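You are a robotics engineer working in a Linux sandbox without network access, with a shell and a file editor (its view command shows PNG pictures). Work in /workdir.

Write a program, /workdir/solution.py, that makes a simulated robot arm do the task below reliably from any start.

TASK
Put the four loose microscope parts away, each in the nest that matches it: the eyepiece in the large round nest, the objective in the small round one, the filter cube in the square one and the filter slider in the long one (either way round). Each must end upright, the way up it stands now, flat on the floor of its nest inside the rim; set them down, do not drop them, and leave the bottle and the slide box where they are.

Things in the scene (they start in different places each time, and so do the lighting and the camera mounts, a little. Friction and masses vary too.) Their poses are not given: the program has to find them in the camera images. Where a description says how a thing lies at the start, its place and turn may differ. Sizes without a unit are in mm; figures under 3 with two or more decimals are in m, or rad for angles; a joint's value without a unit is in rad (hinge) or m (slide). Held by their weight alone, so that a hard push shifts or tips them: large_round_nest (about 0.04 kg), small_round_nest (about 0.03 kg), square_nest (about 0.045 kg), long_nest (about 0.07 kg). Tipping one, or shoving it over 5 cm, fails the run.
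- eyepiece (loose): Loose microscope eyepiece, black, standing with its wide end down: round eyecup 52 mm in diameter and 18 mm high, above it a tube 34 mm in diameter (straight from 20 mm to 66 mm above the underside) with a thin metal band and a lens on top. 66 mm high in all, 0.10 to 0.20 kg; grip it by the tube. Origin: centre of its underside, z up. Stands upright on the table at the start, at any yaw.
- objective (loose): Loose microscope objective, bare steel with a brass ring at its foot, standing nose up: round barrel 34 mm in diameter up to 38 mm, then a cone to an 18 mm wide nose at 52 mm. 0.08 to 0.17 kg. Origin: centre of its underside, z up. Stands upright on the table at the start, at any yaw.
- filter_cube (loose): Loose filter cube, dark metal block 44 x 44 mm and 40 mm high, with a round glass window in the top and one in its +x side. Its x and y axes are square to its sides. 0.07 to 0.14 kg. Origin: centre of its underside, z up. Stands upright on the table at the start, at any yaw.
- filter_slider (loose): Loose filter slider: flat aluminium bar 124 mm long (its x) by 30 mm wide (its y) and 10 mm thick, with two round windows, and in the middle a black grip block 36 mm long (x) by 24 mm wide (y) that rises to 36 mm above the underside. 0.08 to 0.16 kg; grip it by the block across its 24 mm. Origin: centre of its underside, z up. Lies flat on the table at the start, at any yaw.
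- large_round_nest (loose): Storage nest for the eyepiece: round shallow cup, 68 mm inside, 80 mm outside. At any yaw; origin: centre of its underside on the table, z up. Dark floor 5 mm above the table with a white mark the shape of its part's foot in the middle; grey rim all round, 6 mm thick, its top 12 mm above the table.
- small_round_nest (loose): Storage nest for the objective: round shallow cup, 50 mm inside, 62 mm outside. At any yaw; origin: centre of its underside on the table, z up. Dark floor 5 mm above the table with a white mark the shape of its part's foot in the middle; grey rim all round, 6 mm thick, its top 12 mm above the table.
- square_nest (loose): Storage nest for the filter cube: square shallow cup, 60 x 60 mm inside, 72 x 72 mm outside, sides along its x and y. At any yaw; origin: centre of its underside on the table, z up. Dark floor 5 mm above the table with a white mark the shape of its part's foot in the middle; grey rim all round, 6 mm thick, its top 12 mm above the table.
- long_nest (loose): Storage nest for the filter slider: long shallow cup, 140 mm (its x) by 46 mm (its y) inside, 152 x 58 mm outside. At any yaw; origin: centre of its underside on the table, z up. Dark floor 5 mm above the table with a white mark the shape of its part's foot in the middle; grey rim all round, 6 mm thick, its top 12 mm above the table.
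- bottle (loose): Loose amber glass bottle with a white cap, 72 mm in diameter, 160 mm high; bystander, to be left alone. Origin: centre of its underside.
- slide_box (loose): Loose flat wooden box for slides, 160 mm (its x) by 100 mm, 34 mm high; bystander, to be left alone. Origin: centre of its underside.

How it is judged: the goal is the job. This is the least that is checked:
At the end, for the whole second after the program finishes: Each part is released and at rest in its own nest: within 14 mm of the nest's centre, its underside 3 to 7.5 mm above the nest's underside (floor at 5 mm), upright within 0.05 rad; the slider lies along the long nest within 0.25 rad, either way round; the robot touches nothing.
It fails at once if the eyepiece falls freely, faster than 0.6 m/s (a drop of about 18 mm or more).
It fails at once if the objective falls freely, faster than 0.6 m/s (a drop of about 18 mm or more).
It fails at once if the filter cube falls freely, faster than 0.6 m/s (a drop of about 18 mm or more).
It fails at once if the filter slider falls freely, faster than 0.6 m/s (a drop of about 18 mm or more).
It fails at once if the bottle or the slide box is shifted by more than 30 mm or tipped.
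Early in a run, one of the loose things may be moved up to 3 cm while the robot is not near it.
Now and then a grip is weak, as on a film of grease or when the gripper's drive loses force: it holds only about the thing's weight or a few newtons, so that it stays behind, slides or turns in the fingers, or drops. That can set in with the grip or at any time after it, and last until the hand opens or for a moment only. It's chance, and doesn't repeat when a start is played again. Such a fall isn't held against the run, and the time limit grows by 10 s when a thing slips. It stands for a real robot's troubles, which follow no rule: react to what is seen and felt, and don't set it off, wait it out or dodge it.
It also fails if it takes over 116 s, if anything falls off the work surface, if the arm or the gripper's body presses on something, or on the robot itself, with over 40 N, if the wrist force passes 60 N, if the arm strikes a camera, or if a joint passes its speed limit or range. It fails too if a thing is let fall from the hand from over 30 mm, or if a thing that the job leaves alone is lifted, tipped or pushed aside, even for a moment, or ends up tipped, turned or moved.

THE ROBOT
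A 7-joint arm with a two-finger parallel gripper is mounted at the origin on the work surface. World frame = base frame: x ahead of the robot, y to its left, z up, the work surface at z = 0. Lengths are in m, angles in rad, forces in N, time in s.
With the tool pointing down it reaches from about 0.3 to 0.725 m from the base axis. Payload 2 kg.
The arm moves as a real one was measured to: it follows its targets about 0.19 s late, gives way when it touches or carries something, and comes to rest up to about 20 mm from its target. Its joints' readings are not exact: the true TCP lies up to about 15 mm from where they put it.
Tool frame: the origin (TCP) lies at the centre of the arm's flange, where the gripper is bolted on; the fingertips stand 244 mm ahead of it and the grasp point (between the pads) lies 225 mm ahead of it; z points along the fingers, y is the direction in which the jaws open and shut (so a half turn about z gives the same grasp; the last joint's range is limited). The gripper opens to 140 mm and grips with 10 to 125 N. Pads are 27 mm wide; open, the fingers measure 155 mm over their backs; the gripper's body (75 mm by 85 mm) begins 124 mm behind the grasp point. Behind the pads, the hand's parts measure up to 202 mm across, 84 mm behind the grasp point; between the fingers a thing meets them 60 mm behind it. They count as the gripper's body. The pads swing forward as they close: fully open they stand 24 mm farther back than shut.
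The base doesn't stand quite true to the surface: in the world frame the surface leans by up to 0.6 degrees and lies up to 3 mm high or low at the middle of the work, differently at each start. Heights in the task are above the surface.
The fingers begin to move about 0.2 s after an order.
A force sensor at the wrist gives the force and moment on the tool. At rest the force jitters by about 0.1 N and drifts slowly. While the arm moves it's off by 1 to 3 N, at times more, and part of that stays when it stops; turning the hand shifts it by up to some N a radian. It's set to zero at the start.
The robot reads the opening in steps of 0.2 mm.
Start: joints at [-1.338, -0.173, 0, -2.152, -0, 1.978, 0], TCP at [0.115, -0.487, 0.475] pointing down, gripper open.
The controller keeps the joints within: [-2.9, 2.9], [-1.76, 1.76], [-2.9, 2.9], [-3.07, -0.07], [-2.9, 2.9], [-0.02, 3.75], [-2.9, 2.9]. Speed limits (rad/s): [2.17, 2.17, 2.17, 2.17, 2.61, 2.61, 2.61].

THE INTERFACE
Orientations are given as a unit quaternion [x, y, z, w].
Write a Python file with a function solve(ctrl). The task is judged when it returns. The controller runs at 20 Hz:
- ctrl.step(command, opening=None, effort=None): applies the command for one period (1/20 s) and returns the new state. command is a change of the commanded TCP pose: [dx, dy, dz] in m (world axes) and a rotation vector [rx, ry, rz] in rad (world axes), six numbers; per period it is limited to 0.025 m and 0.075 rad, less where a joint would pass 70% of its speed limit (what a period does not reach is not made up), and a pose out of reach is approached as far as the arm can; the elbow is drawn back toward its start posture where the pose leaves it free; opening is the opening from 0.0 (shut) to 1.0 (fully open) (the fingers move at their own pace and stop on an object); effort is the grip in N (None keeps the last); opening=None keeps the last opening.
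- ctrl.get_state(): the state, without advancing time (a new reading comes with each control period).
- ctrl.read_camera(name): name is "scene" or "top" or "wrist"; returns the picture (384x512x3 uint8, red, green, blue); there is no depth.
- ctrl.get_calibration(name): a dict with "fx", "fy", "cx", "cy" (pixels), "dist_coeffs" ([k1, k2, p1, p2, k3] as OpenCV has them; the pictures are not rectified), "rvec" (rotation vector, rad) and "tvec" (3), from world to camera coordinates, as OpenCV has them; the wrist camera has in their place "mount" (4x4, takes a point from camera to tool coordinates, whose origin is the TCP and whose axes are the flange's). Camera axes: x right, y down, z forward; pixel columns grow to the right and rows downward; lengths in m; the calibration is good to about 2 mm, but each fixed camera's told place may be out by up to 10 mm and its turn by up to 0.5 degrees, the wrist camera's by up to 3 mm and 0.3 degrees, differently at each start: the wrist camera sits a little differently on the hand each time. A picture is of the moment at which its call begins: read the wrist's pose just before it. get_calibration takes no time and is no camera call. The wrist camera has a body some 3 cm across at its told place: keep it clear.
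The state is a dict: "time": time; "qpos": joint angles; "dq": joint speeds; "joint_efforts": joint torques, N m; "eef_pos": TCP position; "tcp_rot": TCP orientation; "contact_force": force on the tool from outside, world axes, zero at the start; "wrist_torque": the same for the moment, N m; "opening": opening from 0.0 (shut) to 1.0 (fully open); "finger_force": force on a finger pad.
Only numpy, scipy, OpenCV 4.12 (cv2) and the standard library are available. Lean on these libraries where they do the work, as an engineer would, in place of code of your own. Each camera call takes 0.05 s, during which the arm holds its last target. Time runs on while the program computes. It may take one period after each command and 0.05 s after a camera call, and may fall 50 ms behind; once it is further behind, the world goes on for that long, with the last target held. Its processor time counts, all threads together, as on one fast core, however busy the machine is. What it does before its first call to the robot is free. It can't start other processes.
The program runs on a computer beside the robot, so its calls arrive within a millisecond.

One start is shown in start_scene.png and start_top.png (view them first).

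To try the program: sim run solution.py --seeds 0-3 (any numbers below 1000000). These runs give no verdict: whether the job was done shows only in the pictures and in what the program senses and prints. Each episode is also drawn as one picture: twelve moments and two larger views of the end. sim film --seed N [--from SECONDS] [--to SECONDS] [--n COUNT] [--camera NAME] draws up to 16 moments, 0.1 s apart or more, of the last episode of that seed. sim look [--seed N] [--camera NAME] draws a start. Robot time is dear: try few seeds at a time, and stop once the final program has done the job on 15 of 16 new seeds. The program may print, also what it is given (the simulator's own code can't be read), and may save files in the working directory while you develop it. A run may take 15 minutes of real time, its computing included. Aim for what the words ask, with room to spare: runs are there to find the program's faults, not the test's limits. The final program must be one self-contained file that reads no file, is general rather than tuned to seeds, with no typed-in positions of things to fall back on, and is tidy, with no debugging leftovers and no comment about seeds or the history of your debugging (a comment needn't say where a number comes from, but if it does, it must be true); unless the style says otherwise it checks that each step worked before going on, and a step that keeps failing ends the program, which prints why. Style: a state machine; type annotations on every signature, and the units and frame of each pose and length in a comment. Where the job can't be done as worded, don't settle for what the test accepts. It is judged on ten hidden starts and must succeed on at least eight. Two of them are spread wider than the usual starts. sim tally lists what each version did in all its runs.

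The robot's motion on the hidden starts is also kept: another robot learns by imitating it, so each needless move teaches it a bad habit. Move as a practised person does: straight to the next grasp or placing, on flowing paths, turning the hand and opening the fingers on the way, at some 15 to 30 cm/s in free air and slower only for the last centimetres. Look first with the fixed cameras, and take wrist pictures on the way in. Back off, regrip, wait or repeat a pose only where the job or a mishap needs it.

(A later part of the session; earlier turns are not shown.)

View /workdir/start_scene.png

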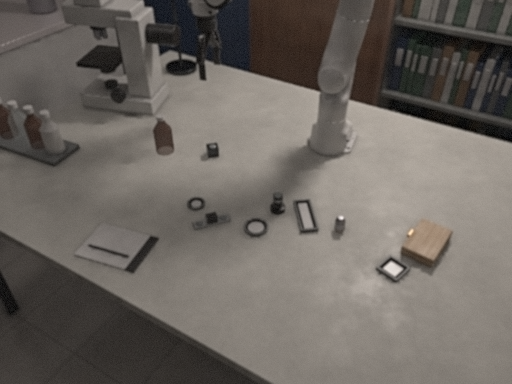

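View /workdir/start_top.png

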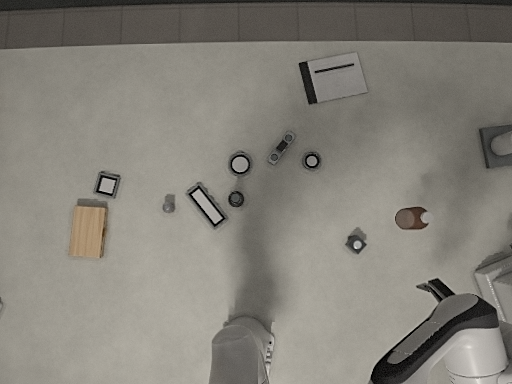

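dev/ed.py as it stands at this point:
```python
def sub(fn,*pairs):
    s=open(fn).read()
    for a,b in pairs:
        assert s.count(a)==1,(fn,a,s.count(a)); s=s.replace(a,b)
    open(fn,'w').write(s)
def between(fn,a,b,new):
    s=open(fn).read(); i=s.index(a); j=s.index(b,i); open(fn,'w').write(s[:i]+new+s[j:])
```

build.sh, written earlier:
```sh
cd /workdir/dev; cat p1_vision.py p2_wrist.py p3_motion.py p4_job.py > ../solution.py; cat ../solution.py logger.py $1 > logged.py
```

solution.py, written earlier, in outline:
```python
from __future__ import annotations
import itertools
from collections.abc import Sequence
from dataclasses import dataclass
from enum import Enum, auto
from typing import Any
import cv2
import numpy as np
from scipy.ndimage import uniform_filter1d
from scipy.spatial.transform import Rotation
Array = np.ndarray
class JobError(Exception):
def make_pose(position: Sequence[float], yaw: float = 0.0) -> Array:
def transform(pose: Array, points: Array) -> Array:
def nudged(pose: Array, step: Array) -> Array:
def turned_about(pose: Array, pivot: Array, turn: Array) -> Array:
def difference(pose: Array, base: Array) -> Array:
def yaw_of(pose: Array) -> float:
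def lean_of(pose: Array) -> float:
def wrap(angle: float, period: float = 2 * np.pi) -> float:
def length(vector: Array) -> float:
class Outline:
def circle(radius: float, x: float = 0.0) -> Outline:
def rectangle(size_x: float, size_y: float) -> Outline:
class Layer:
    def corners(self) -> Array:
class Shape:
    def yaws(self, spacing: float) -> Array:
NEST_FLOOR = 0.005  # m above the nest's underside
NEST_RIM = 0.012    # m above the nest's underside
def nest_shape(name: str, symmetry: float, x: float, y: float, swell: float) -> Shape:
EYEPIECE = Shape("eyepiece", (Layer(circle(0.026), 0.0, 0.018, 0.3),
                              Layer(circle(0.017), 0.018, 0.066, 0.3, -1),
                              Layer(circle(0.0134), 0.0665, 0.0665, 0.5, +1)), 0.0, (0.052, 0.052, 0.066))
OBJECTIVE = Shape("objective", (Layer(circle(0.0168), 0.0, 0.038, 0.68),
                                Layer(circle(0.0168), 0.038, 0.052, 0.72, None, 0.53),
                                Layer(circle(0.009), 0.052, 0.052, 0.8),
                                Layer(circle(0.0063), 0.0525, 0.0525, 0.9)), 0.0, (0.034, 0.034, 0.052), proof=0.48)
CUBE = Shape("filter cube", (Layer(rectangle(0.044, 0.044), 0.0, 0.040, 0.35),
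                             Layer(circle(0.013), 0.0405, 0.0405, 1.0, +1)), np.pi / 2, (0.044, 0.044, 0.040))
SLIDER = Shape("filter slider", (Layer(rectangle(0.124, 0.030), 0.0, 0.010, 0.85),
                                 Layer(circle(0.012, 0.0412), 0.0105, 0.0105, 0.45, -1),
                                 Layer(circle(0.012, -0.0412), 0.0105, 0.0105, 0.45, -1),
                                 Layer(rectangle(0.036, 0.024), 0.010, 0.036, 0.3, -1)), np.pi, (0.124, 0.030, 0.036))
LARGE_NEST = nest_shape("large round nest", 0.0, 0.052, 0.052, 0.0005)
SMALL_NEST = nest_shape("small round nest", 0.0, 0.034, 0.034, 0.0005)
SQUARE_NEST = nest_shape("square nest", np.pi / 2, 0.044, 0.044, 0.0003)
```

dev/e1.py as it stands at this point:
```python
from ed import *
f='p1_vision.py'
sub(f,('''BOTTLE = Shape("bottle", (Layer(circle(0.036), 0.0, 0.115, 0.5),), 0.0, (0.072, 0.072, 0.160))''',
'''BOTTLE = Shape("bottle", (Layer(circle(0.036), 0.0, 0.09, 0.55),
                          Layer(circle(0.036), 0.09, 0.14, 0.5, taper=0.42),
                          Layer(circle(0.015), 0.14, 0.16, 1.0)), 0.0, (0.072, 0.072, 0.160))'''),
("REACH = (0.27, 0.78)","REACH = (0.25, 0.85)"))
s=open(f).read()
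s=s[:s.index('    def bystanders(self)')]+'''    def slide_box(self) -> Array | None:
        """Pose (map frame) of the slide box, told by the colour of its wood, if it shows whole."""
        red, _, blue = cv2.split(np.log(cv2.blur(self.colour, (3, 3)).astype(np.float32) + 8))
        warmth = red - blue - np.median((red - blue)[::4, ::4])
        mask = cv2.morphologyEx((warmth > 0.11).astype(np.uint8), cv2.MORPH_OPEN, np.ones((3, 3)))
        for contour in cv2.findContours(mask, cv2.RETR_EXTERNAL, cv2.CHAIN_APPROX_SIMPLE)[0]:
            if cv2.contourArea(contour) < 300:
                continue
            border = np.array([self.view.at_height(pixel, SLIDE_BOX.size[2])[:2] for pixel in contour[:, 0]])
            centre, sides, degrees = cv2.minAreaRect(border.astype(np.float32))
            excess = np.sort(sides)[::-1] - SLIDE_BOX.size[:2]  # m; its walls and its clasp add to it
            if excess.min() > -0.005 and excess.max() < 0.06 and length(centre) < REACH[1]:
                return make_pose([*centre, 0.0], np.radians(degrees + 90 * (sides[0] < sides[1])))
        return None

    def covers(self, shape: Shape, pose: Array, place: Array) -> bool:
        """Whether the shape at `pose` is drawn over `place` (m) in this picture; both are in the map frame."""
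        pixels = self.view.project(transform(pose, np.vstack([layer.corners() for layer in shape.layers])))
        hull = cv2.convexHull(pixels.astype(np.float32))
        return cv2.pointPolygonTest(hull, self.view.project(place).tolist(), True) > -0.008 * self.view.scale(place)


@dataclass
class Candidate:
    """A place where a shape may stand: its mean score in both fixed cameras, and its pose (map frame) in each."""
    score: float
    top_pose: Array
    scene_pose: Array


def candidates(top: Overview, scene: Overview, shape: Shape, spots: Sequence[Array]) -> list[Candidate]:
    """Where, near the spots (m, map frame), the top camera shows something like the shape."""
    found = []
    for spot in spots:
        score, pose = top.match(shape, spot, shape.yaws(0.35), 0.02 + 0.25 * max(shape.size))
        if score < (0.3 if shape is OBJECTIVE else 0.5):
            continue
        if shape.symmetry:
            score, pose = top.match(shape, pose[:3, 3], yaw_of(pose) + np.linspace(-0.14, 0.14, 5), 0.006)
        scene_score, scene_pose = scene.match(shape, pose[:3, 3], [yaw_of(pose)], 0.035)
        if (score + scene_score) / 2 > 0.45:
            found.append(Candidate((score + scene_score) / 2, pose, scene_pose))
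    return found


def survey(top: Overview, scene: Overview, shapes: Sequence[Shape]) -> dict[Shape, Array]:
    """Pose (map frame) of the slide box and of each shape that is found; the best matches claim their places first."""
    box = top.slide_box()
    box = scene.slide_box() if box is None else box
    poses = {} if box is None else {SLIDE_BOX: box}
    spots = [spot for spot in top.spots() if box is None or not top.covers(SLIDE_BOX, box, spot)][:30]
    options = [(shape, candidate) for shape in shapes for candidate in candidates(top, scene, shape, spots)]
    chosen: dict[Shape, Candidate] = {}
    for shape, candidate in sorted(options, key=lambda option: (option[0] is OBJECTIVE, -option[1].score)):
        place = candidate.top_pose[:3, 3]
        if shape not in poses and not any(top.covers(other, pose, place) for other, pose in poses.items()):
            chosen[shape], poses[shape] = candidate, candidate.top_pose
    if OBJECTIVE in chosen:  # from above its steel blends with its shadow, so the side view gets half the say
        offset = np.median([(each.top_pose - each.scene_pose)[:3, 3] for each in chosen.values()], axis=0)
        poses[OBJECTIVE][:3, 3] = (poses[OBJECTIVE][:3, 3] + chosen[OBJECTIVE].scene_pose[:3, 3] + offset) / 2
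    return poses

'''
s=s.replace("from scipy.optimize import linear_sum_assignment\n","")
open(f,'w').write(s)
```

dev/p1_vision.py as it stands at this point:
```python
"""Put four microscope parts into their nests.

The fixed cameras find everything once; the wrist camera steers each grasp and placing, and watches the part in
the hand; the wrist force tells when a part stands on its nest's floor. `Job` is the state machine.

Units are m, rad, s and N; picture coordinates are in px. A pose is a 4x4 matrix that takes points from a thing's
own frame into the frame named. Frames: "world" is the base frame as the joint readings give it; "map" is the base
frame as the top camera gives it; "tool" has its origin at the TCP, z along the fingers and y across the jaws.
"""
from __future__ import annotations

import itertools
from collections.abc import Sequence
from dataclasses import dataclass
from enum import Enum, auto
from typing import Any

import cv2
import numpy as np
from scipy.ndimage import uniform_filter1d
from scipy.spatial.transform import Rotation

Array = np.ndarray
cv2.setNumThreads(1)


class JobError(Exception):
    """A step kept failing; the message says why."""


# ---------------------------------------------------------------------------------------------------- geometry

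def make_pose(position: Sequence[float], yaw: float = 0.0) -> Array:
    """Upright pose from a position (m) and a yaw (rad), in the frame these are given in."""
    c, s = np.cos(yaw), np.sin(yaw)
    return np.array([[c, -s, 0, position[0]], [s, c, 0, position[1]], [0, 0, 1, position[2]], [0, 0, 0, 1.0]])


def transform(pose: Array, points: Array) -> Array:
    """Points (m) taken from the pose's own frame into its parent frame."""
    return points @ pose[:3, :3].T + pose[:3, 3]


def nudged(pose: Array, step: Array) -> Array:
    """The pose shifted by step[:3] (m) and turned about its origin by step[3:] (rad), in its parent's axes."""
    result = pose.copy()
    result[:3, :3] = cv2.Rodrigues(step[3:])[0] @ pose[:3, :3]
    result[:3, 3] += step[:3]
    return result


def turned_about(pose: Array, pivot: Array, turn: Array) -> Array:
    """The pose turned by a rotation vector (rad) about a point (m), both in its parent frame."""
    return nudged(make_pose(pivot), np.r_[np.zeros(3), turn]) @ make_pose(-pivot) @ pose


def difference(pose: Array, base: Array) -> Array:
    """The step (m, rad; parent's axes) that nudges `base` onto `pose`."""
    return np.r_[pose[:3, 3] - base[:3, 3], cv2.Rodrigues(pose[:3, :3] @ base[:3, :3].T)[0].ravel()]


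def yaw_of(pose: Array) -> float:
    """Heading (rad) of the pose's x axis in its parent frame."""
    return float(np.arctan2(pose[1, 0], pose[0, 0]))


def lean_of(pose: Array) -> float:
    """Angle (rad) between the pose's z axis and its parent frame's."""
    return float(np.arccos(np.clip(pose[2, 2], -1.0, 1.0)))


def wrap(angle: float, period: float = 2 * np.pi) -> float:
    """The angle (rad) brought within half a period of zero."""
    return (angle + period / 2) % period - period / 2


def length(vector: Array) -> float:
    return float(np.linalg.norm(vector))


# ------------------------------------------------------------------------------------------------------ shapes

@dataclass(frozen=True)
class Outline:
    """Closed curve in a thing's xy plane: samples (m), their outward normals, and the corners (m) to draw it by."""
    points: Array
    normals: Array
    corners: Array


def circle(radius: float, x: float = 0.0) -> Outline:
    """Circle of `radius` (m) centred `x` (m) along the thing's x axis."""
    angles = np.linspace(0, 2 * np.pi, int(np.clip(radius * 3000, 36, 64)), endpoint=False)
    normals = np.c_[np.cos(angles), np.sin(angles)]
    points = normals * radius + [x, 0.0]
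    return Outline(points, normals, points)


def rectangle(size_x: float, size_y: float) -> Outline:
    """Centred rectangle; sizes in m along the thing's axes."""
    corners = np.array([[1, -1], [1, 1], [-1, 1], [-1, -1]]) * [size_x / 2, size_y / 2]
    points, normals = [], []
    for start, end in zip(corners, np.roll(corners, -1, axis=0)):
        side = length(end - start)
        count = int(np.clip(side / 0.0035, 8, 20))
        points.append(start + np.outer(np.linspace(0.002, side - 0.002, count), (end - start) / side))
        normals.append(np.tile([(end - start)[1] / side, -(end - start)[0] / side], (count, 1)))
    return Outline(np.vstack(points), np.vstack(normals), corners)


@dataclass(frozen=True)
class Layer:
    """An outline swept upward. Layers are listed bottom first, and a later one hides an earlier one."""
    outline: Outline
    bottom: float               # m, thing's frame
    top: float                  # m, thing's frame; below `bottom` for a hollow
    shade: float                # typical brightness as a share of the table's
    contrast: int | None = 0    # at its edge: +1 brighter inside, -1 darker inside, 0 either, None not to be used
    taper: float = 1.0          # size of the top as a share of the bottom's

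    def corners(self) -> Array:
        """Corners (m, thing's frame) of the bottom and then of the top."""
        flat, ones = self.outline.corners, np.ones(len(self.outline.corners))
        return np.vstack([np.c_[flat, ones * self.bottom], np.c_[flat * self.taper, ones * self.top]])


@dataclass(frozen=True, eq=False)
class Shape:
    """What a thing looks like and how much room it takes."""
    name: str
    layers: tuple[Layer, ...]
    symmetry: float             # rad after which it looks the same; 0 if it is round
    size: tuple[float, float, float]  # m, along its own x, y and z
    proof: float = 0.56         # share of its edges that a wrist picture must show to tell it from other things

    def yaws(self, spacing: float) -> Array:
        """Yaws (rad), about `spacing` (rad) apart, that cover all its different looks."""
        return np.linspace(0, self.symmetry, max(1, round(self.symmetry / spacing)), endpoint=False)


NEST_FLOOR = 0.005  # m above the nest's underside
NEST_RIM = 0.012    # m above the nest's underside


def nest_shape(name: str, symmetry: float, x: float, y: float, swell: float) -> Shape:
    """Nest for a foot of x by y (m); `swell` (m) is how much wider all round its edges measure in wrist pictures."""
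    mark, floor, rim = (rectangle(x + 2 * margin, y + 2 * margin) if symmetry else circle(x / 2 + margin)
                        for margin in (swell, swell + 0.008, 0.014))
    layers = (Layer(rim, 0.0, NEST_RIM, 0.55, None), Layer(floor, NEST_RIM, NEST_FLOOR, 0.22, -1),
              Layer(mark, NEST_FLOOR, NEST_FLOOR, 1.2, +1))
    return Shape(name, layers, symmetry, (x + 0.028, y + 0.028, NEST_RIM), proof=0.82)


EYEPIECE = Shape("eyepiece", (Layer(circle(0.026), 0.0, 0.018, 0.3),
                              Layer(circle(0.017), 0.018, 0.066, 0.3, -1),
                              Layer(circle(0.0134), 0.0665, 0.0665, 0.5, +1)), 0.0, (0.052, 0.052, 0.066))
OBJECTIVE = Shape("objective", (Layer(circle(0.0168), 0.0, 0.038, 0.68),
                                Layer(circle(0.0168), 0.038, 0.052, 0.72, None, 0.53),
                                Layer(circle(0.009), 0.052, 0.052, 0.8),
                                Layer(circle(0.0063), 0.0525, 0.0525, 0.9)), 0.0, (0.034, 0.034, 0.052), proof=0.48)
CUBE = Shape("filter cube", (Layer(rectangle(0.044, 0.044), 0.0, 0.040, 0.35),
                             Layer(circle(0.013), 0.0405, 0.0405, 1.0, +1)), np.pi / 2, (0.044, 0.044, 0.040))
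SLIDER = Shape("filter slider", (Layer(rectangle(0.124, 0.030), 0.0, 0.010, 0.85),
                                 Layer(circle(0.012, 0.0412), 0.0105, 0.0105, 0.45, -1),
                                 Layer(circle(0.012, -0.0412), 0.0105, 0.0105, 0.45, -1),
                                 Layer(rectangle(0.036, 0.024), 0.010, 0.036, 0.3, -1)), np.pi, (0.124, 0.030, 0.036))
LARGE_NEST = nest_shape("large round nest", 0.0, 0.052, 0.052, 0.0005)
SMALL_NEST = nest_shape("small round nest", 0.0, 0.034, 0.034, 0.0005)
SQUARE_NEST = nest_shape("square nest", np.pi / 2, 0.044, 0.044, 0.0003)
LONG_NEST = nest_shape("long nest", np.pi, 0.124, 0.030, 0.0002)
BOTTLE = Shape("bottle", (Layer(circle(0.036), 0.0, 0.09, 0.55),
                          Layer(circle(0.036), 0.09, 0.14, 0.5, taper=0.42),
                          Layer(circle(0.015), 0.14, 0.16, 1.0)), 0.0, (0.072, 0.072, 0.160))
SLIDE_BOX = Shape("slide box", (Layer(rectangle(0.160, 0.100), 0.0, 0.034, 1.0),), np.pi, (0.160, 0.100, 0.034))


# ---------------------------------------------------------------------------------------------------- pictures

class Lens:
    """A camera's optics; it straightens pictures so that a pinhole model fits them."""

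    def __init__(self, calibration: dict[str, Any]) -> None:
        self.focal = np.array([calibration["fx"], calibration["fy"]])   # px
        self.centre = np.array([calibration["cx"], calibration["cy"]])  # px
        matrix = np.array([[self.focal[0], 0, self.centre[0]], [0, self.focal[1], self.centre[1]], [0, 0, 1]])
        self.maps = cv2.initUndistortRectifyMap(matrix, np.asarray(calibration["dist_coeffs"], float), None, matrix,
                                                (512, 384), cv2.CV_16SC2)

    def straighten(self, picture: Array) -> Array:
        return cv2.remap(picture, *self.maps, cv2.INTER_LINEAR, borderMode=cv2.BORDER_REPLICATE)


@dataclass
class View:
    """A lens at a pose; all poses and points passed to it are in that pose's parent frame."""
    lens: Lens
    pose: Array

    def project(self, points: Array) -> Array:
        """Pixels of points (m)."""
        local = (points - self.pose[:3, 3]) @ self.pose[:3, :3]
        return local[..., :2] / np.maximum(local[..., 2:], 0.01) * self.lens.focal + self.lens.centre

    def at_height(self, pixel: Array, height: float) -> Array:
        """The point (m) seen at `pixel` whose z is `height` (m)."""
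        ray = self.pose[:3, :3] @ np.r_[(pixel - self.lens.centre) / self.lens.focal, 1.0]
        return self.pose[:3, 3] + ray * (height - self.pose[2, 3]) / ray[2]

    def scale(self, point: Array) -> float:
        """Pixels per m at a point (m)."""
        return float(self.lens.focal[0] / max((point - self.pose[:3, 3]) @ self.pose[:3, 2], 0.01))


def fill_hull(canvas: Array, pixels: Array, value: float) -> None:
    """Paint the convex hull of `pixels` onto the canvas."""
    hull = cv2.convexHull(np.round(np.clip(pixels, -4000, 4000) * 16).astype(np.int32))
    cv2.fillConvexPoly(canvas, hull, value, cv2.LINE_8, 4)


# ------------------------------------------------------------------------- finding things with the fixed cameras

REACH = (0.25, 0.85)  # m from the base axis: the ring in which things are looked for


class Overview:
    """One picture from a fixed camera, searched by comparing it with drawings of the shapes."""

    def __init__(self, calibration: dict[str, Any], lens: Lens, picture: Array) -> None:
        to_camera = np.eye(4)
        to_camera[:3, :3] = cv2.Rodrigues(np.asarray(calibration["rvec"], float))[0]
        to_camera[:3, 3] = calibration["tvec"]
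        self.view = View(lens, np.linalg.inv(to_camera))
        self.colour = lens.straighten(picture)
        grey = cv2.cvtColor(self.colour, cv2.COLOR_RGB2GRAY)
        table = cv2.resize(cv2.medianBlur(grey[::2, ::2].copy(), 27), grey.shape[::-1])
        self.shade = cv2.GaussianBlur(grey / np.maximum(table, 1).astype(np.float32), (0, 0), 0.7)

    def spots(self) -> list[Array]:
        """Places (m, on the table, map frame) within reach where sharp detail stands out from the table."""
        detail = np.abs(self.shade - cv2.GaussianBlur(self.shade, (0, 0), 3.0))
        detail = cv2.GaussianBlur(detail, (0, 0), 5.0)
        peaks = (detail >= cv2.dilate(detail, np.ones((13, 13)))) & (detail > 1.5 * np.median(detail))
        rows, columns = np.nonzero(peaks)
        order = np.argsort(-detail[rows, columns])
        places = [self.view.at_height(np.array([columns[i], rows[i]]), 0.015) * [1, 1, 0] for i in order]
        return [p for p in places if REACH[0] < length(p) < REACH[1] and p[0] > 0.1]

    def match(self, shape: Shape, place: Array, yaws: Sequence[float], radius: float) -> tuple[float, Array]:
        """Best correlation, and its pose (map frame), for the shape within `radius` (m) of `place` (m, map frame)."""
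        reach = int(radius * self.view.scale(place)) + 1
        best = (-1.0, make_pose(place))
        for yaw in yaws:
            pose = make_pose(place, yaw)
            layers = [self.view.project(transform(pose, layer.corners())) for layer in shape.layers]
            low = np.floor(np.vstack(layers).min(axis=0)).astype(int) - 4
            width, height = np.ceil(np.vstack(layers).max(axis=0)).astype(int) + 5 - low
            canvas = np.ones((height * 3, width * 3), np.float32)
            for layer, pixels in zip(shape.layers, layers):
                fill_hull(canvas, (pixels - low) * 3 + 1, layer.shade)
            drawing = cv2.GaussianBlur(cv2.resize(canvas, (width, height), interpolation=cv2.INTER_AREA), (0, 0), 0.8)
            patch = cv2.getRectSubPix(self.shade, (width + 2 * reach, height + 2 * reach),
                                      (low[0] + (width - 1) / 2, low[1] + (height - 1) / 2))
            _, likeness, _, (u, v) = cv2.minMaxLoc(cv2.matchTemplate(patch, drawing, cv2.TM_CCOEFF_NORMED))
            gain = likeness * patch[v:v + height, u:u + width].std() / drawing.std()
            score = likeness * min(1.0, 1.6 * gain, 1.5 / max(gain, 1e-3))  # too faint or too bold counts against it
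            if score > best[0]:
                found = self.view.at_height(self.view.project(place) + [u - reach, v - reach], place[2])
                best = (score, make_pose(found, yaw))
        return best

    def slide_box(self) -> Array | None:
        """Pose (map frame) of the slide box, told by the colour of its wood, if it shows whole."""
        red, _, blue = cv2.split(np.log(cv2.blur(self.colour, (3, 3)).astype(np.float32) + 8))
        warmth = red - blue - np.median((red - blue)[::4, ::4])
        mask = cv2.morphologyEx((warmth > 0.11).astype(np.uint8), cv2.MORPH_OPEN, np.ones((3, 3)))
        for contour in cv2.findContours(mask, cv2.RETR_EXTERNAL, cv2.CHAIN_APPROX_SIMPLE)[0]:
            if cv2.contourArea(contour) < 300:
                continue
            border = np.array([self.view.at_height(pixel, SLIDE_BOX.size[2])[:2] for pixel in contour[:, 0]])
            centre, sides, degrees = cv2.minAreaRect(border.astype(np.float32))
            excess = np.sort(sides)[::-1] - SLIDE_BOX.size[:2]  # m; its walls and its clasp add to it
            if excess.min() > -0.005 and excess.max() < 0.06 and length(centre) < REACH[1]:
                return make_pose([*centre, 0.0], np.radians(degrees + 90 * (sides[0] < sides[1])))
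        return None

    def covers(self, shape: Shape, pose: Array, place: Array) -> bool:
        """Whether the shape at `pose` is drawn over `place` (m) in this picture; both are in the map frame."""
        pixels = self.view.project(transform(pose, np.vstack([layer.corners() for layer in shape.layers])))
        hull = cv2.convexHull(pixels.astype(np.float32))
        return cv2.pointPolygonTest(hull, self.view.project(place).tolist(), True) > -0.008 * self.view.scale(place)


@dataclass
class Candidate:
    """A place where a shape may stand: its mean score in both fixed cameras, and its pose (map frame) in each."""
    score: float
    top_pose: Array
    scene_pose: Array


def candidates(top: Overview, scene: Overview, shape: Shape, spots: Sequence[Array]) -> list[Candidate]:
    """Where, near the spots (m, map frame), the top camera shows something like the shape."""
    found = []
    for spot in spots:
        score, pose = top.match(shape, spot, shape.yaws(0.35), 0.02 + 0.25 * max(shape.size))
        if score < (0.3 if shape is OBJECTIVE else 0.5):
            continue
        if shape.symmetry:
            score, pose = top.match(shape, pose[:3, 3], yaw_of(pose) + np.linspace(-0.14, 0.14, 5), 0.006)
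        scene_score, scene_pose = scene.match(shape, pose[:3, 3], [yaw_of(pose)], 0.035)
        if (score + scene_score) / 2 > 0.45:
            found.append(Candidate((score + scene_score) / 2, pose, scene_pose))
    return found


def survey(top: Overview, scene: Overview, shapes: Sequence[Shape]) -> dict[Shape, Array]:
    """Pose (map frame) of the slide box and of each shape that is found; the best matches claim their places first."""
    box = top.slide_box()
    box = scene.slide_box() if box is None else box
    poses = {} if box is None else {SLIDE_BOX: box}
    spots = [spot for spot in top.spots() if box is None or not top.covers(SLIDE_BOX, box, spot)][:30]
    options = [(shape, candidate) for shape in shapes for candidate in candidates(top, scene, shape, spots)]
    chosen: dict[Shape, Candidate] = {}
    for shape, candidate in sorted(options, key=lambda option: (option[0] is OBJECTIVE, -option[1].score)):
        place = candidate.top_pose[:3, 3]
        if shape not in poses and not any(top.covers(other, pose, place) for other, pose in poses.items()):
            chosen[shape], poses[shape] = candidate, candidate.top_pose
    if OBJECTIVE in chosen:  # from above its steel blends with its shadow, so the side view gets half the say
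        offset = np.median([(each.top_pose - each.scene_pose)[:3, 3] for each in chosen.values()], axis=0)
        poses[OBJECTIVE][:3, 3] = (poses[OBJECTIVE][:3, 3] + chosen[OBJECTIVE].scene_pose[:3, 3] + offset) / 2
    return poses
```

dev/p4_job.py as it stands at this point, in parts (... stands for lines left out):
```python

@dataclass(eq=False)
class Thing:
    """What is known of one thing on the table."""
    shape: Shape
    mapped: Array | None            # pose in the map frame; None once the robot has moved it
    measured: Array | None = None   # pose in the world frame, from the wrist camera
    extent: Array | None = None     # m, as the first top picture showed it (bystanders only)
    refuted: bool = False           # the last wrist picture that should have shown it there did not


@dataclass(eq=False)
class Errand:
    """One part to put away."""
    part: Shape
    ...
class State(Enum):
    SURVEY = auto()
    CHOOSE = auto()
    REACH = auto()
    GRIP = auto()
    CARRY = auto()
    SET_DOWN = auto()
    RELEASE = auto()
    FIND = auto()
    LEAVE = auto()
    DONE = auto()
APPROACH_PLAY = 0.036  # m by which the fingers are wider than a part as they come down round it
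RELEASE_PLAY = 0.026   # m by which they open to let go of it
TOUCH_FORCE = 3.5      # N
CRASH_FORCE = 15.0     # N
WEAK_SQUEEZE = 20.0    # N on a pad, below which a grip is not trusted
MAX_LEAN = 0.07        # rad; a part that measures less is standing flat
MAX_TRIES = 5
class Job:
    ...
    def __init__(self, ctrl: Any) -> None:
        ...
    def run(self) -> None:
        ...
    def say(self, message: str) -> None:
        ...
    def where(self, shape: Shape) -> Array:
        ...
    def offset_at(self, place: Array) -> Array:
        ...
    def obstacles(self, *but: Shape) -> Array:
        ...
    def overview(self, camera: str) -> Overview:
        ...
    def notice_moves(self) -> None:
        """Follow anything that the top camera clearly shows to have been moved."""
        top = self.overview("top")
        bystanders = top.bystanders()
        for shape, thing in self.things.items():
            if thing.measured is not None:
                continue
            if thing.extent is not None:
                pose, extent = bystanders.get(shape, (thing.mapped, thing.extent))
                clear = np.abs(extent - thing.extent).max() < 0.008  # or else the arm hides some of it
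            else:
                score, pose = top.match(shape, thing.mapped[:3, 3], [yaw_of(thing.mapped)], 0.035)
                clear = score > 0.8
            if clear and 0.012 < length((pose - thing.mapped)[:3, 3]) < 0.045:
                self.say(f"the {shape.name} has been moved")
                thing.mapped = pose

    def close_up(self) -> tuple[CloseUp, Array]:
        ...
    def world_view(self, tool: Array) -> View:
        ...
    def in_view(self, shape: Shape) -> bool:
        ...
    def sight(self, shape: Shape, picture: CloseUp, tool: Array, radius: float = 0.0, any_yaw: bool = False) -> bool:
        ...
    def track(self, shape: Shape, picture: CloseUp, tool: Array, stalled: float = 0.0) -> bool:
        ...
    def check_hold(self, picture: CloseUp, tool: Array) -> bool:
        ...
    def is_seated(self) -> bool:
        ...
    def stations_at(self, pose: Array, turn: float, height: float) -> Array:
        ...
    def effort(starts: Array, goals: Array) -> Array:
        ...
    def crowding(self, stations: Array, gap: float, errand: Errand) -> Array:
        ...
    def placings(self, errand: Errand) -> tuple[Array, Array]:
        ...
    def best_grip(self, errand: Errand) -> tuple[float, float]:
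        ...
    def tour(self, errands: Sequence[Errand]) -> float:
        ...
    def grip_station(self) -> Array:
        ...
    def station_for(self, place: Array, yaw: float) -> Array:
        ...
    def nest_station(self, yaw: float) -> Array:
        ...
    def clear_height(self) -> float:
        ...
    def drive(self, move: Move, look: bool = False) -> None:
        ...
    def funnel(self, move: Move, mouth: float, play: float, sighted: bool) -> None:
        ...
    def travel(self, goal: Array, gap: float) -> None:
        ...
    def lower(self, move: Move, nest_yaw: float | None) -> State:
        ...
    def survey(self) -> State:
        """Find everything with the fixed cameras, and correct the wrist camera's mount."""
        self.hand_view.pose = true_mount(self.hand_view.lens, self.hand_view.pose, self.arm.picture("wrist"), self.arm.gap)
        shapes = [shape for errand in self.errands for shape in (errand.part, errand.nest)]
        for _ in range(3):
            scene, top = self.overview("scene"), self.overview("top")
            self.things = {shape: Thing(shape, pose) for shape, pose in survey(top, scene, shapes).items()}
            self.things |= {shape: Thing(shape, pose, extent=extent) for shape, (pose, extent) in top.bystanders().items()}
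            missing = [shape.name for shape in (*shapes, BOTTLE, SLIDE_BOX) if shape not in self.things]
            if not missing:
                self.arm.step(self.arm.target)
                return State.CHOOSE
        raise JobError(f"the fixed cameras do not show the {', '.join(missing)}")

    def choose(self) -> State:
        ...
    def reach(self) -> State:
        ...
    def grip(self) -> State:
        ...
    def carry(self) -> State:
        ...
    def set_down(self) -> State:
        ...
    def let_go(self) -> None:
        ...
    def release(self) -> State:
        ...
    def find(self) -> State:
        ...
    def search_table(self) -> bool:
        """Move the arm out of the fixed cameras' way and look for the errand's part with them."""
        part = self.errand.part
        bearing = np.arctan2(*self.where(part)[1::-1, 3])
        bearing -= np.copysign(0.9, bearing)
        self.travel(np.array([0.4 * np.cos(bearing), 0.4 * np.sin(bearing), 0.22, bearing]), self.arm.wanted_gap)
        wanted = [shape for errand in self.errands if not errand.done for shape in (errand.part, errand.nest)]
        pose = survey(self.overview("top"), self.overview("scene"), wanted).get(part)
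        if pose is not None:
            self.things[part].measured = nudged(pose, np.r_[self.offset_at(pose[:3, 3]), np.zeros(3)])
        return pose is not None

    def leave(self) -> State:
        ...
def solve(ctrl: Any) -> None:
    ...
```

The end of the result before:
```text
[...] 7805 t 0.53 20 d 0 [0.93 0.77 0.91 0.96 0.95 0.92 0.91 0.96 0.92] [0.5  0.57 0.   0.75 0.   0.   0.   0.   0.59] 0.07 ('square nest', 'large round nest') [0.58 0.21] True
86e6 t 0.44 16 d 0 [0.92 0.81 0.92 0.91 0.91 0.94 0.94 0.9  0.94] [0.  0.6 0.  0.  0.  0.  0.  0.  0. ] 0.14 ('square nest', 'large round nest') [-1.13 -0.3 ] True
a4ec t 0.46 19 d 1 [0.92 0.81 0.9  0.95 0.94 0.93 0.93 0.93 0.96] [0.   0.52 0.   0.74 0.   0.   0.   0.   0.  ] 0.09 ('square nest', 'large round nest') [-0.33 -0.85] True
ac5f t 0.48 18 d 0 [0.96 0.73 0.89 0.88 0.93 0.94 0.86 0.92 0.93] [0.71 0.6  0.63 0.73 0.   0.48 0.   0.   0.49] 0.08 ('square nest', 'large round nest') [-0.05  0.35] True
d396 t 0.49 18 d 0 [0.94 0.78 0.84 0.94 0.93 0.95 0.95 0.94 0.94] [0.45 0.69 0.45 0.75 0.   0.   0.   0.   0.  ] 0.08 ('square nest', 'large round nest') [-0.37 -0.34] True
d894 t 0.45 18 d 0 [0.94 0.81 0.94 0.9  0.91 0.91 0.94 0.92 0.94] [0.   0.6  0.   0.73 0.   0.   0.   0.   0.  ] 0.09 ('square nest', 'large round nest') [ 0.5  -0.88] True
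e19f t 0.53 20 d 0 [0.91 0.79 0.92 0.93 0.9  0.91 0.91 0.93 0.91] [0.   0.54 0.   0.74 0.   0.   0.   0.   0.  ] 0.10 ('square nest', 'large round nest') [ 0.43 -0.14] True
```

```bash
cd /workdir/dev && cat > t17.py <<'E'
import sys,glob,pickle,numpy as np,cv2,time
sys.path.insert(0,'..');import solution as S
np.set_printoptions(precision=2,suppress=True,linewidth=220)
N='EYEPIECE OBJECTIVE CUBE SLIDER LARGE_NEST SMALL_NEST SQUARE_NEST LONG_NEST BOTTLE'.split()
T=[];P=[]
for f in sorted(glob.glob('logs/*.pkl')):
    D=pickle.load(open(f,'rb'))
    o={n:S.Overview(D['cal'][n],S.Lens(D['cal'][n]),cv2.imdecode(p,1)) for n,st,p in D['pics'][1:3]}
    sh=[getattr(S,n) for n in N];C={};oc=S.candidates
    def c(t,s,shape,sp): C[shape]=oc(t,s,shape,sp);return C[shape]
    S.candidates=c;r=S.survey(o['top'],o['scene'],sh);S.candidates=oc
    P.append([r[s][:2,3] for s in sh])
    fr=[(s,c) for s in sh for c in C[s] if c.score>.58 and not any(o['top'].covers(k,p,c.top_pose[:3,3]) for k,p in r.items())]
    print(f[5:9],[(s.name[-6:],round(c.score,2),c.top_pose[:2,3]) for s,c in fr])
    if f[5:9] in('1e85','d396','6c22','ac5f'):
        row=[]
        for n in('top','scene'):
            im=cv2.resize(o[n].colour[...,::-1],None,fx=1.5,fy=1.5)
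            for s,c in fr: cv2.circle(im,tuple((o[n].view.project(c.top_pose[:3,3])*1.5).astype(int)),14,(0,0,255))
            row.append(im)
        T.append(np.hstack(row))
cv2.imwrite('../pics/z.png',np.vstack(T[:3]))
P=np.array(P);print(P.min(0).T,P.max(0).T,np.linalg.norm(P,axis=2).min(0),np.linalg.norm(P,axis=2).max(0),sep='\n')
E
python3 t17.py
```

View /workdir/pics/z.png

```text
097e [('slider', 0.74, array([ 0.83, -0.23]))]
0a6f [('slider', 0.73, array([ 0.81, -0.23]))]
1763 [('slider', 0.74, array([ 0.82, -0.23]))]
1910 [('slider', 0.73, array([ 0.81, -0.22]))]
1e85 [('ective', np.float32(0.71), array([ 0.55, -0.21])), ('slider', np.float32(0.67), array([ 0.55, -0.2 ]))]
4bf7 [('ective', np.float32(0.59), array([ 0.78, -0.24])), ('slider', 0.73, array([ 0.81, -0.24]))]
4e53 [('slider', 0.73, array([ 0.82, -0.24]))]
5381 [('slider', 0.73, array([ 0.82, -0.23]))]
53b4 [('slider', np.float32(0.7), array([ 0.82, -0.24]))]
66eb [('epiece', np.float32(0.6), array([ 0.14, -0.63])), ('epiece', np.float32(0.61), array([ 0.14, -0.63])), ('epiece', np.float32(0.6), array([ 0.14, -0.63])), ('slider', np.float32(0.68), array([ 0.81, -0.24]))]
6711 [('ective', 0.62, array([ 0.14, -0.84])), ('ective', 0.61, array([ 0.19, -0.78])), ('slider', 0.74, array([ 0.81, -0.23]))]
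6b1b [('ective', np.float32(0.59), array([ 0.79, -0.24])), ('slider', 0.74, array([ 0.83, -0.23]))]
6c22 [('ective', 0.6, array([ 0.78, -0.23])), ('ective', 0.66, array([ 0.23, -0.83])), ('slider', 0.73, array([ 0.82, -0.23]))]
7805 [('slider', 0.75, array([ 0.82, -0.22])), ('bottle', 0.59, array([ 0.16, -0.59])), ('bottle', 0.59, array([ 0.16, -0.59])), ('bottle', 0.59, array([ 0.16, -0.6 ]))]
86e6 [('ective', 0.6, array([ 0.78, -0.23]))]
a4ec [('slider', 0.74, array([ 0.81, -0.23]))]
ac5f [('epiece', 0.71, array([ 0.14, -0.62])), ('epiece', 0.71, array([ 0.14, -0.62])), ('ective', np.float32(0.6), array([ 0.2 , -0.78])), ('r cube', np.float32(0.63), array([ 0.14, -0.62])), ('r cube', np.float32(0.59), array([ 0.14, -0.62])), ('slider', 0.59, array([ 0.14, -0.62])), ('slider', 0.58, array([ 0.14, -0.62])), ('slider', 0.73, array([ 0.81, -0.23]))]
d396 [('ective', np.float32(0.69), array([ 0.24, -0.79])), ('slider', 0.75, array([ 0.82, -0.23]))]
d894 [('ective', np.float32(0.6), array([ 0.77, -0.23])), ('slider', 0.73, array([ 0.81, -0.22]))]
e19f [('slider', 0.74, array([ 0.82, -0.23]))]
[[ 0.27  0.37  0.31  0.3   0.28  0.3   0.35  0.36  0.32]
 [-0.34 -0.46 -0.44 -0.45 -0.38 -0.46 -0.47 -0.39 -0.57]]
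[[ 0.7   0.68  0.68  0.82  0.66  0.67  0.7   0.71  0.43]
 [ 0.35  0.41  0.43  0.44  0.35  0.41  0.38  0.4  -0.46]]
[0.43 0.42 0.43 0.41 0.43 0.42 0.44 0.46 0.57]
[0.72 0.7  0.68 0.86 0.7  0.72 0.72 0.71 0.69]
```

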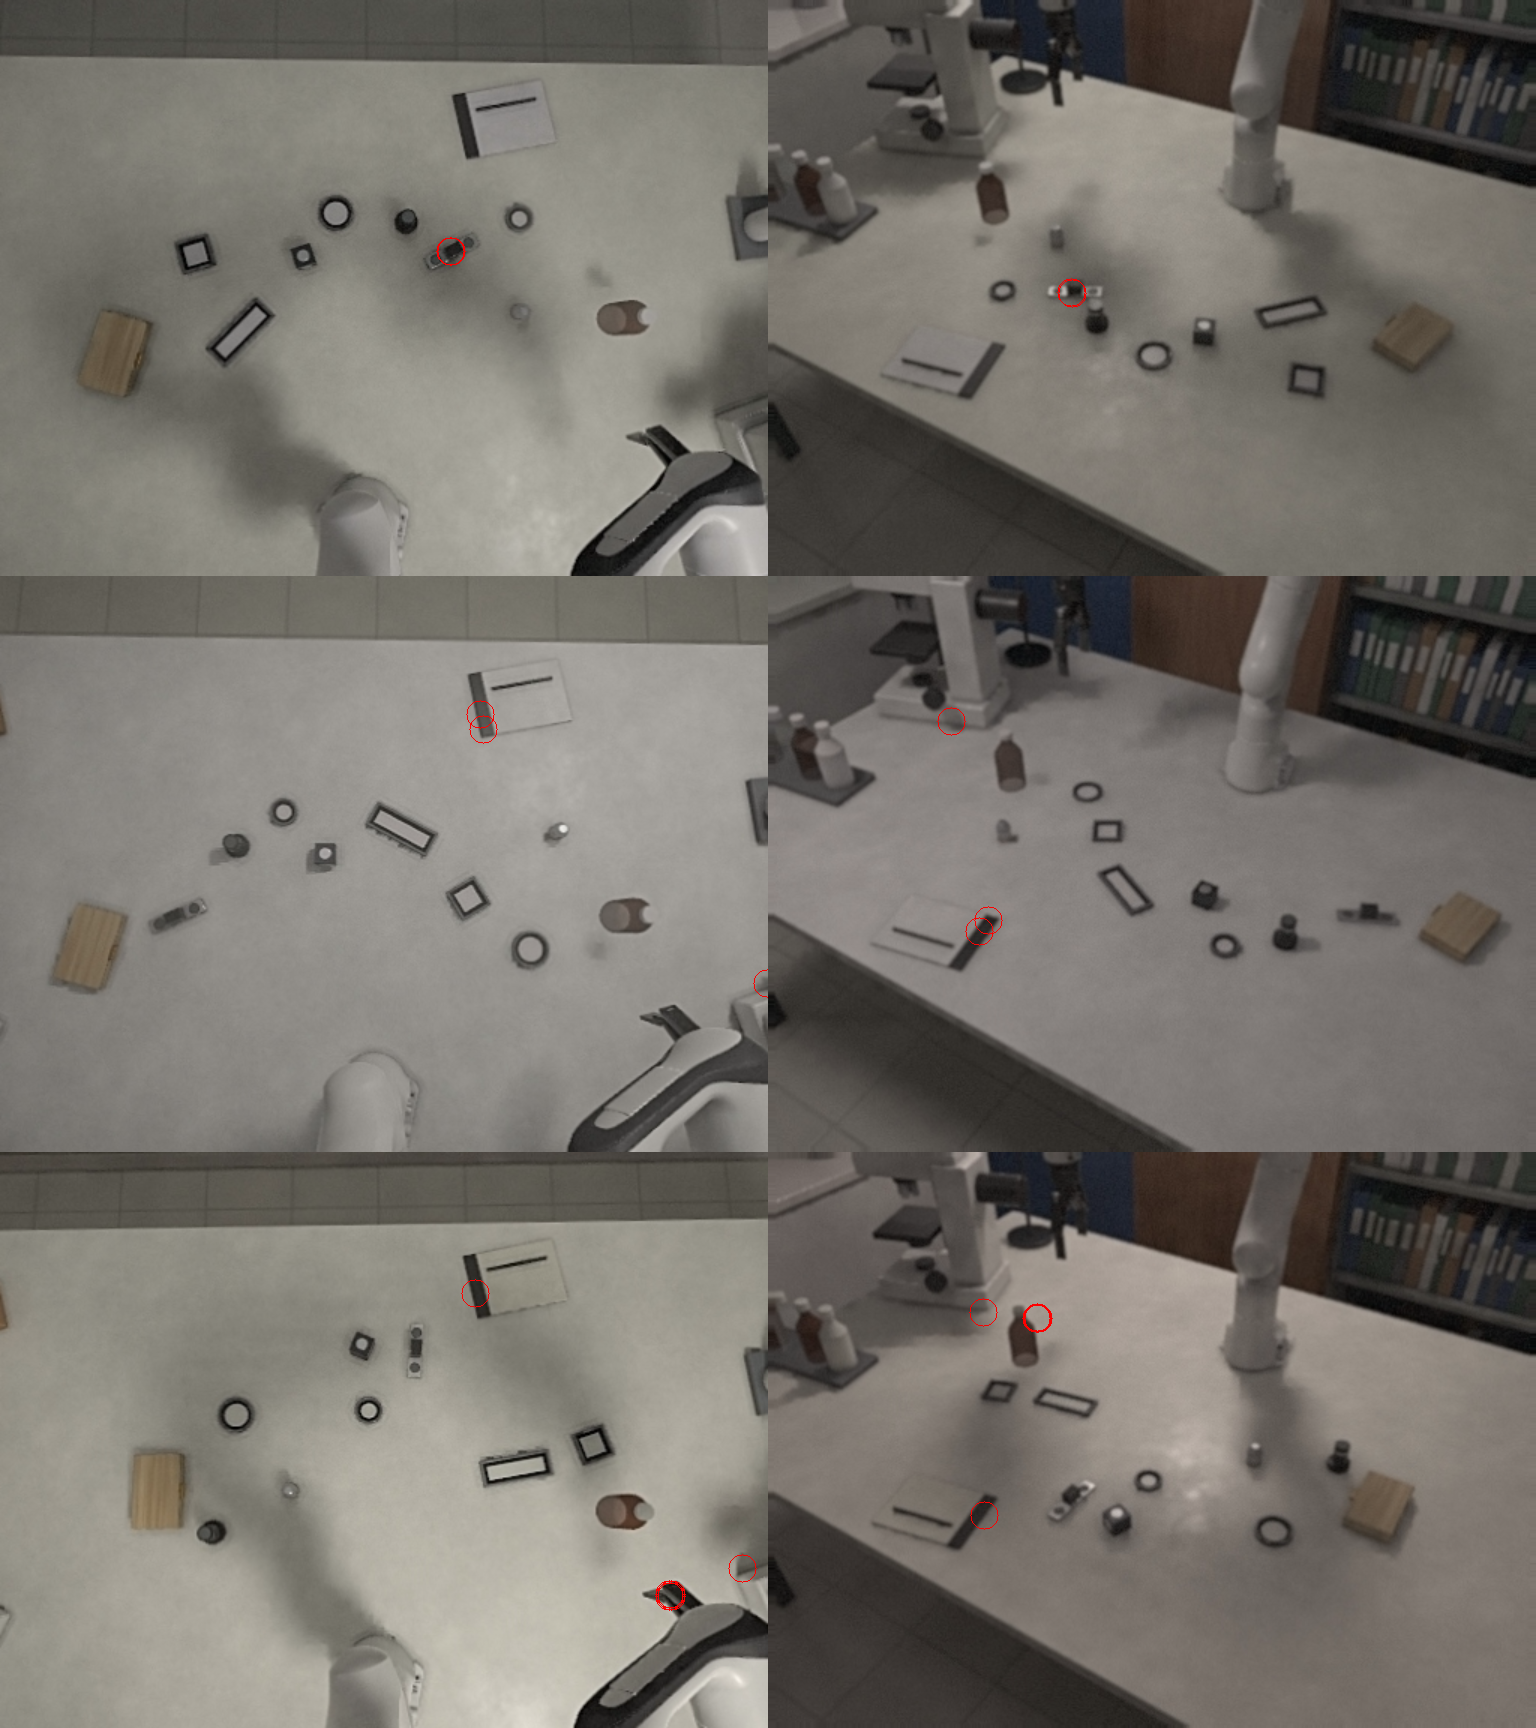

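```bash
cd /workdir/dev && cat > e2.py <<'E'
from ed import *
f='p1_vision.py'
sub(f,("REACH = (0.25, 0.85)  # m from the base axis: the ring in which things are looked for\n",
'''NEAREST, FARTHEST = 0.27, 0.76  # m from the base axis between which the arm can work, with some slack
OUTSKIRTS = 0.85                # m from the base axis up to which a bystander could be in its way
SECTOR = 1.25                   # rad to either side of straight ahead in which things are looked for


def in_front(place: Array, farthest: float) -> bool:
    """Whether a place (m, map frame) is in the sector ahead of the robot, no more than `farthest` (m) from it."""
    return NEAREST < length(place[:2]) < farthest and abs(np.arctan2(place[1], place[0])) < SECTOR
'''),
("[p for p in places if REACH[0] < length(p) < REACH[1] and p[0] > 0.1]","[place for place in places if in_front(place, OUTSKIRTS)]"),
("length(centre) < REACH[1]","in_front(np.array(centre), OUTSKIRTS)"),
("        if score < (0.3 if shape is OBJECTIVE else 0.5):\n","        if score < (0.3 if shape is OBJECTIVE else 0.5):\n            continue\n        if not in_front(pose[:3, 3], OUTSKIRTS if shape is BOTTLE else FARTHEST):\n"))
f='p4_job.py'
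sub(f,("    extent: Array | None = None     # m, as the first top picture showed it (bystanders only)\n",""),
("        bystanders = top.bystanders()\n",""),
('''            if thing.extent is not None:
                pose, extent = bystanders.get(shape, (thing.mapped, thing.extent))
                clear = np.abs(extent - thing.extent).max() < 0.008  # or else the arm hides some of it
''','''            if shape is SLIDE_BOX:
                pose = top.slide_box()
                clear = pose is not None
'''),
('''        shapes = [shape for errand in self.errands for shape in (errand.part, errand.nest)]
''','''        shapes = [BOTTLE] + [shape for errand in self.errands for shape in (errand.part, errand.nest)]
'''),
('''            self.things |= {shape: Thing(shape, pose, extent=extent) for shape, (pose, extent) in top.bystanders().items()}
''',''),
("(*shapes, BOTTLE, SLIDE_BOX)","(*shapes, SLIDE_BOX)"),
("wanted = [shape for errand in self.errands if not errand.done for shape in (errand.part, errand.nest)]",
 "wanted = [BOTTLE] + [shape for errand in self.errands if not errand.done for shape in (errand.part, errand.nest)]"))
E
python3 e2.py && sh build.sh && python3 t16.py
cat > t18.py <<'E'
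import sys,glob,pickle,numpy as np,cv2,time
sys.path.insert(0,'..');import solution as S
np.set_printoptions(precision=0,suppress=True,linewidth=220)
for f in sorted(glob.glob('logs/*.pkl')):
    D=pickle.load(open(f,'rb'));out=[];b0=None
    for n,st,p in D['pics']:
        if n!='top':continue
        t=S.Overview(D['cal'][n],S.Lens(D['cal'][n]),cv2.imdecode(p,1));b=t.slide_box()
        if b0 is None:
            b0=b;sc=S.Overview(D['cal']['scene'],S.Lens(D['cal']['scene']),cv2.imdecode(D['pics'][1][2],1));bo=S.survey(t,sc,[S.BOTTLE])[S.BOTTLE];continue
        s,q=t.match(S.BOTTLE,bo[:3,3],[0],.035)
        out.append((None if b is None else round(S.length((b-b0)[:2,3])*1e3), round(float(s),2), round(S.length((q-bo)[:2,3])*1e3)))
    print(f[5:9],out)
E
python3 t18.py
```

```text
097e t 0.26 11 d 1 [0.94 0.84 0.88 0.93 0.93 0.93 0.92 0.93 0.96] [0 0 0 0 0 0 0 0 0] 0.06 ('square nest', 'large round nest') [-0.02  0.22] True
0a6f t 0.29 14 d 1 [0.93 0.8  0.86 0.94 0.93 0.94 0.92 0.92 0.94] [0 0 0 0 0 0 0 0 0] 0.07 ('square nest', 'large round nest') [0.31 0.47] True
1763 t 0.30 15 d 1 [0.9  0.75 0.85 0.78 0.93 0.93 0.93 0.86 0.93] [0 0 0 0 0 0 0 0 0] 0.10 ('square nest', 'large round nest') [1.23 0.32] True
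1910 t 0.30 13 d 0 [0.93 0.84 0.91 0.9  0.91 0.91 0.92 0.9  0.95] [0 0 0 0 0 0 0 0 0] 0.08 ('square nest', 'large round nest') [0.34 0.28] True
1e85 t 0.29 14 d 0 [0.89 0.74 0.9  0.67 0.96 0.93 0.94 0.95 0.93] [0 0 0 0 0 0 0 0 0] 0.06 ('filter cube', 'eyepiece') [0.04 0.67] True
4bf7 t 0.29 14 d 0 [0.92 0.81 0.9  0.94 0.87 0.9  0.9  0.94 0.95] [0 0 0 0 0 0 0 0 0] 0.10 ('large round nest', 'square nest') [-0.21 -0.09] True
4e53 t 0.26 12 d 0 [0.93 0.86 0.87 0.89 0.93 0.94 0.94 0.95 0.94] [0 0 0 0 0 0 0 0 0] 0.09 ('square nest', 'large round nest') [ 0.4  -0.81] True
5381 t 0.27 12 d 0 [0.91 0.66 0.91 0.93 0.93 0.95 0.95 0.92 0.95] [0 0 0 0 0 0 0 0 0] 0.09 ('square nest', 'large round nest') [-0.63 -0.27] True
53b4 t 0.31 14 d 0 [0.9  0.78 0.85 0.94 0.9  0.93 0.92 0.92 0.94] [0 0 0 0 0 0 0 0 0] 0.11 ('large round nest', 'square nest') [-0.08  0.01] True
66eb t 0.31 15 d 1 [0.92 0.76 0.92 0.87 0.89 0.93 0.85 0.93 0.93] [0 0 0 0 0 0 0 0 0] 0.10 ('large round nest', 'square nest') [0.3  0.39] True
6711 t 0.29 13 d 1 [0.95 0.9  0.85 0.91 0.93 0.93 0.93 0.9  0.9 ] [0 0 0 0 0 0 0 0 0] 0.11 ('square nest', 'large round nest') [ 0.74 -0.02] True
6b1b t 0.30 14 d 0 [0.92 0.79 0.82 0.92 0.94 0.94 0.92 0.93 0.96] [0 0 0 0 0 0 0 0 0] 0.07 ('square nest', 'large round nest') [-0.37 -0.53] True
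6c22 t 0.25 12 d 0 [0.94 0.82 0.85 0.95 0.92 0.94 0.93 0.93 0.95] [0 0 0 0 0 0 0 0 0] 0.06 ('square nest', 'large round nest') [-0.38  0.08] True
7805 t 0.27 13 d 0 [0.93 0.77 0.91 0.96 0.95 0.92 0.91 0.96 0.92] [0 0 0 0 0 0 0 0 0] 0.07 ('square nest', 'large round nest') [0.58 0.21] True
86e6 t 0.27 13 d 0 [0.92 0.81 0.92 0.91 0.91 0.94 0.94 0.9  0.94] [0 0 0 0 0 0 0 0 0] 0.14 ('square nest', 'large round nest') [-1.13 -0.3 ] True
a4ec t 0.26 13 d 1 [0.92 0.81 0.9  0.95 0.94 0.93 0.93 0.93 0.96] [0 0 0 0 0 0 0 0 0] 0.09 ('square nest', 'large round nest') [-0.33 -0.85] True
ac5f t 0.28 13 d 0 [0.96 0.73 0.89 0.88 0.93 0.94 0.86 0.92 0.93] [0 0 0 0 0 0 0 0 0] 0.08 ('square nest', 'large round nest') [-0.05  0.35] True
d396 t 0.27 13 d 0 [0.94 0.78 0.84 0.94 0.93 0.95 0.95 0.94 0.94] [0.   0.48 0.   0.   0.   0.   0.   0.   0.  ] 0.08 ('square nest', 'large round nest') [-0.37 -0.34] True
d894 t 0.29 14 d 0 [0.94 0.81 0.94 0.9  0.91 0.91 0.94 0.92 0.94] [0 0 0 0 0 0 0 0 0] 0.09 ('square nest', 'large round nest') [ 0.5  -0.88] True
e19f t 0.31 15 d 0 [0.91 0.79 0.92 0.93 0.9  0.91 0.91 0.93 0.91] [0 0 0 0 0 0 0 0 0] 0.10 ('square nest', 'large round nest') [ 0.43 -0.14] True
097e [(2, 0.96, 8), (0, 0.96, 8), (3, 0.96, 8), (10, 0.96, 8), (1, 0.94, 5), (1, 0.95, 8)]
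0a6f [(1, 0.84, 5), (1, 0.95, 3), (0, 0.95, 3), (None, 0.94, 3)]
1763 [(1, 0.95, 4), (2, 0.96, 3), (1, 0.96, 3), (0, 0.95, 3), (0, 0.95, 4)]
1910 [(0, 0.3, 34), (0, 0.97, 5), (None, 0.96, 5), (None, 0.96, 5), (0, 0.96, 5)]
1e85 [(2, 0.5, 37), (3, 0.98, 0), (2, 0.98, 0), (2, 0.98, 0), (1, 0.98, 0), (2, 0.98, 0), (1, 0.98, 0), (1, 0.98, 0), (None, 0.98, 0)]
4bf7 [(0, 0.97, 7), (1, 0.97, 7), (0, 0.97, 7), (1, 0.97, 7)]
4e53 [(1, 0.07, 43), (None, 0.95, 3), (3, 0.95, 3), (1, 0.88, 3)]
5381 [(None, 0.95, 4), (1, 0.91, 7), (0, 0.95, 4), (None, 0.95, 4)]
53b4 [(2, 0.12, 10), (0, 0.95, 0), (1, 0.95, 0), (None, 0.95, 0)]
66eb [(3, 0.95, 3), (1, 0.95, 3), (None, 0.95, 3), (1, 0.95, 3)]
6711 [(0, 0.48, 23), (3, 0.97, 0), (1, 0.97, 0), (1, 0.97, 0)]
6b1b [(0, 0.57, 7), (0, 0.62, 7), (1, 0.95, 3), (None, 0.96, 3), (0, 0.95, 3)]
6c22 [(1, 0.2, 34), (2, 0.95, 5), (None, 0.95, 5), (1, 0.95, 5)]
7805 [(1, 0.79, 3), (0, 0.87, 7), (1, 0.79, 7), (1, 0.93, 5), (1, 0.93, 5), (1, 0.93, 5), (None, 0.93, 5), (1, 0.93, 5), (None, 0.93, 5), (None, 0.93, 5), (1, 0.93, 5)]
86e6 [(1, 0.7, 9), (1, 0.96, 3), (4, 0.96, 3), (1, 0.96, 3)]
a4ec [(1, 0.78, 7), (0, 0.95, 3), (1, 0.95, 3), (1, 0.95, 3)]
ac5f [(None, 0.97, 3), (0, 0.97, 3), (2, 0.97, 3), (2, 0.96, 3)]
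d396 [(0, 0.96, 3), (0, 0.96, 3), (2, 0.96, 3), (1, 0.96, 3)]
d894 [(1, 0.93, 5), (0, 0.94, 5), (0, 0.95, 5), (0, 0.95, 5), (1, 0.92, 3), (None, 0.96, 5), (1, 0.92, 3), (0, 0.96, 5), (1, 0.96, 5)]
e19f [(1, 0.96, 3), (0, 0.85, 6), (0, 0.25, 35), (1, 0.96, 3), (0, 0.96, 3), (0, 0.96, 3), (None, 0.96, 3), (None, 0.96, 3), (1, 0.96, 3), (0, 0.96, 3)]
```

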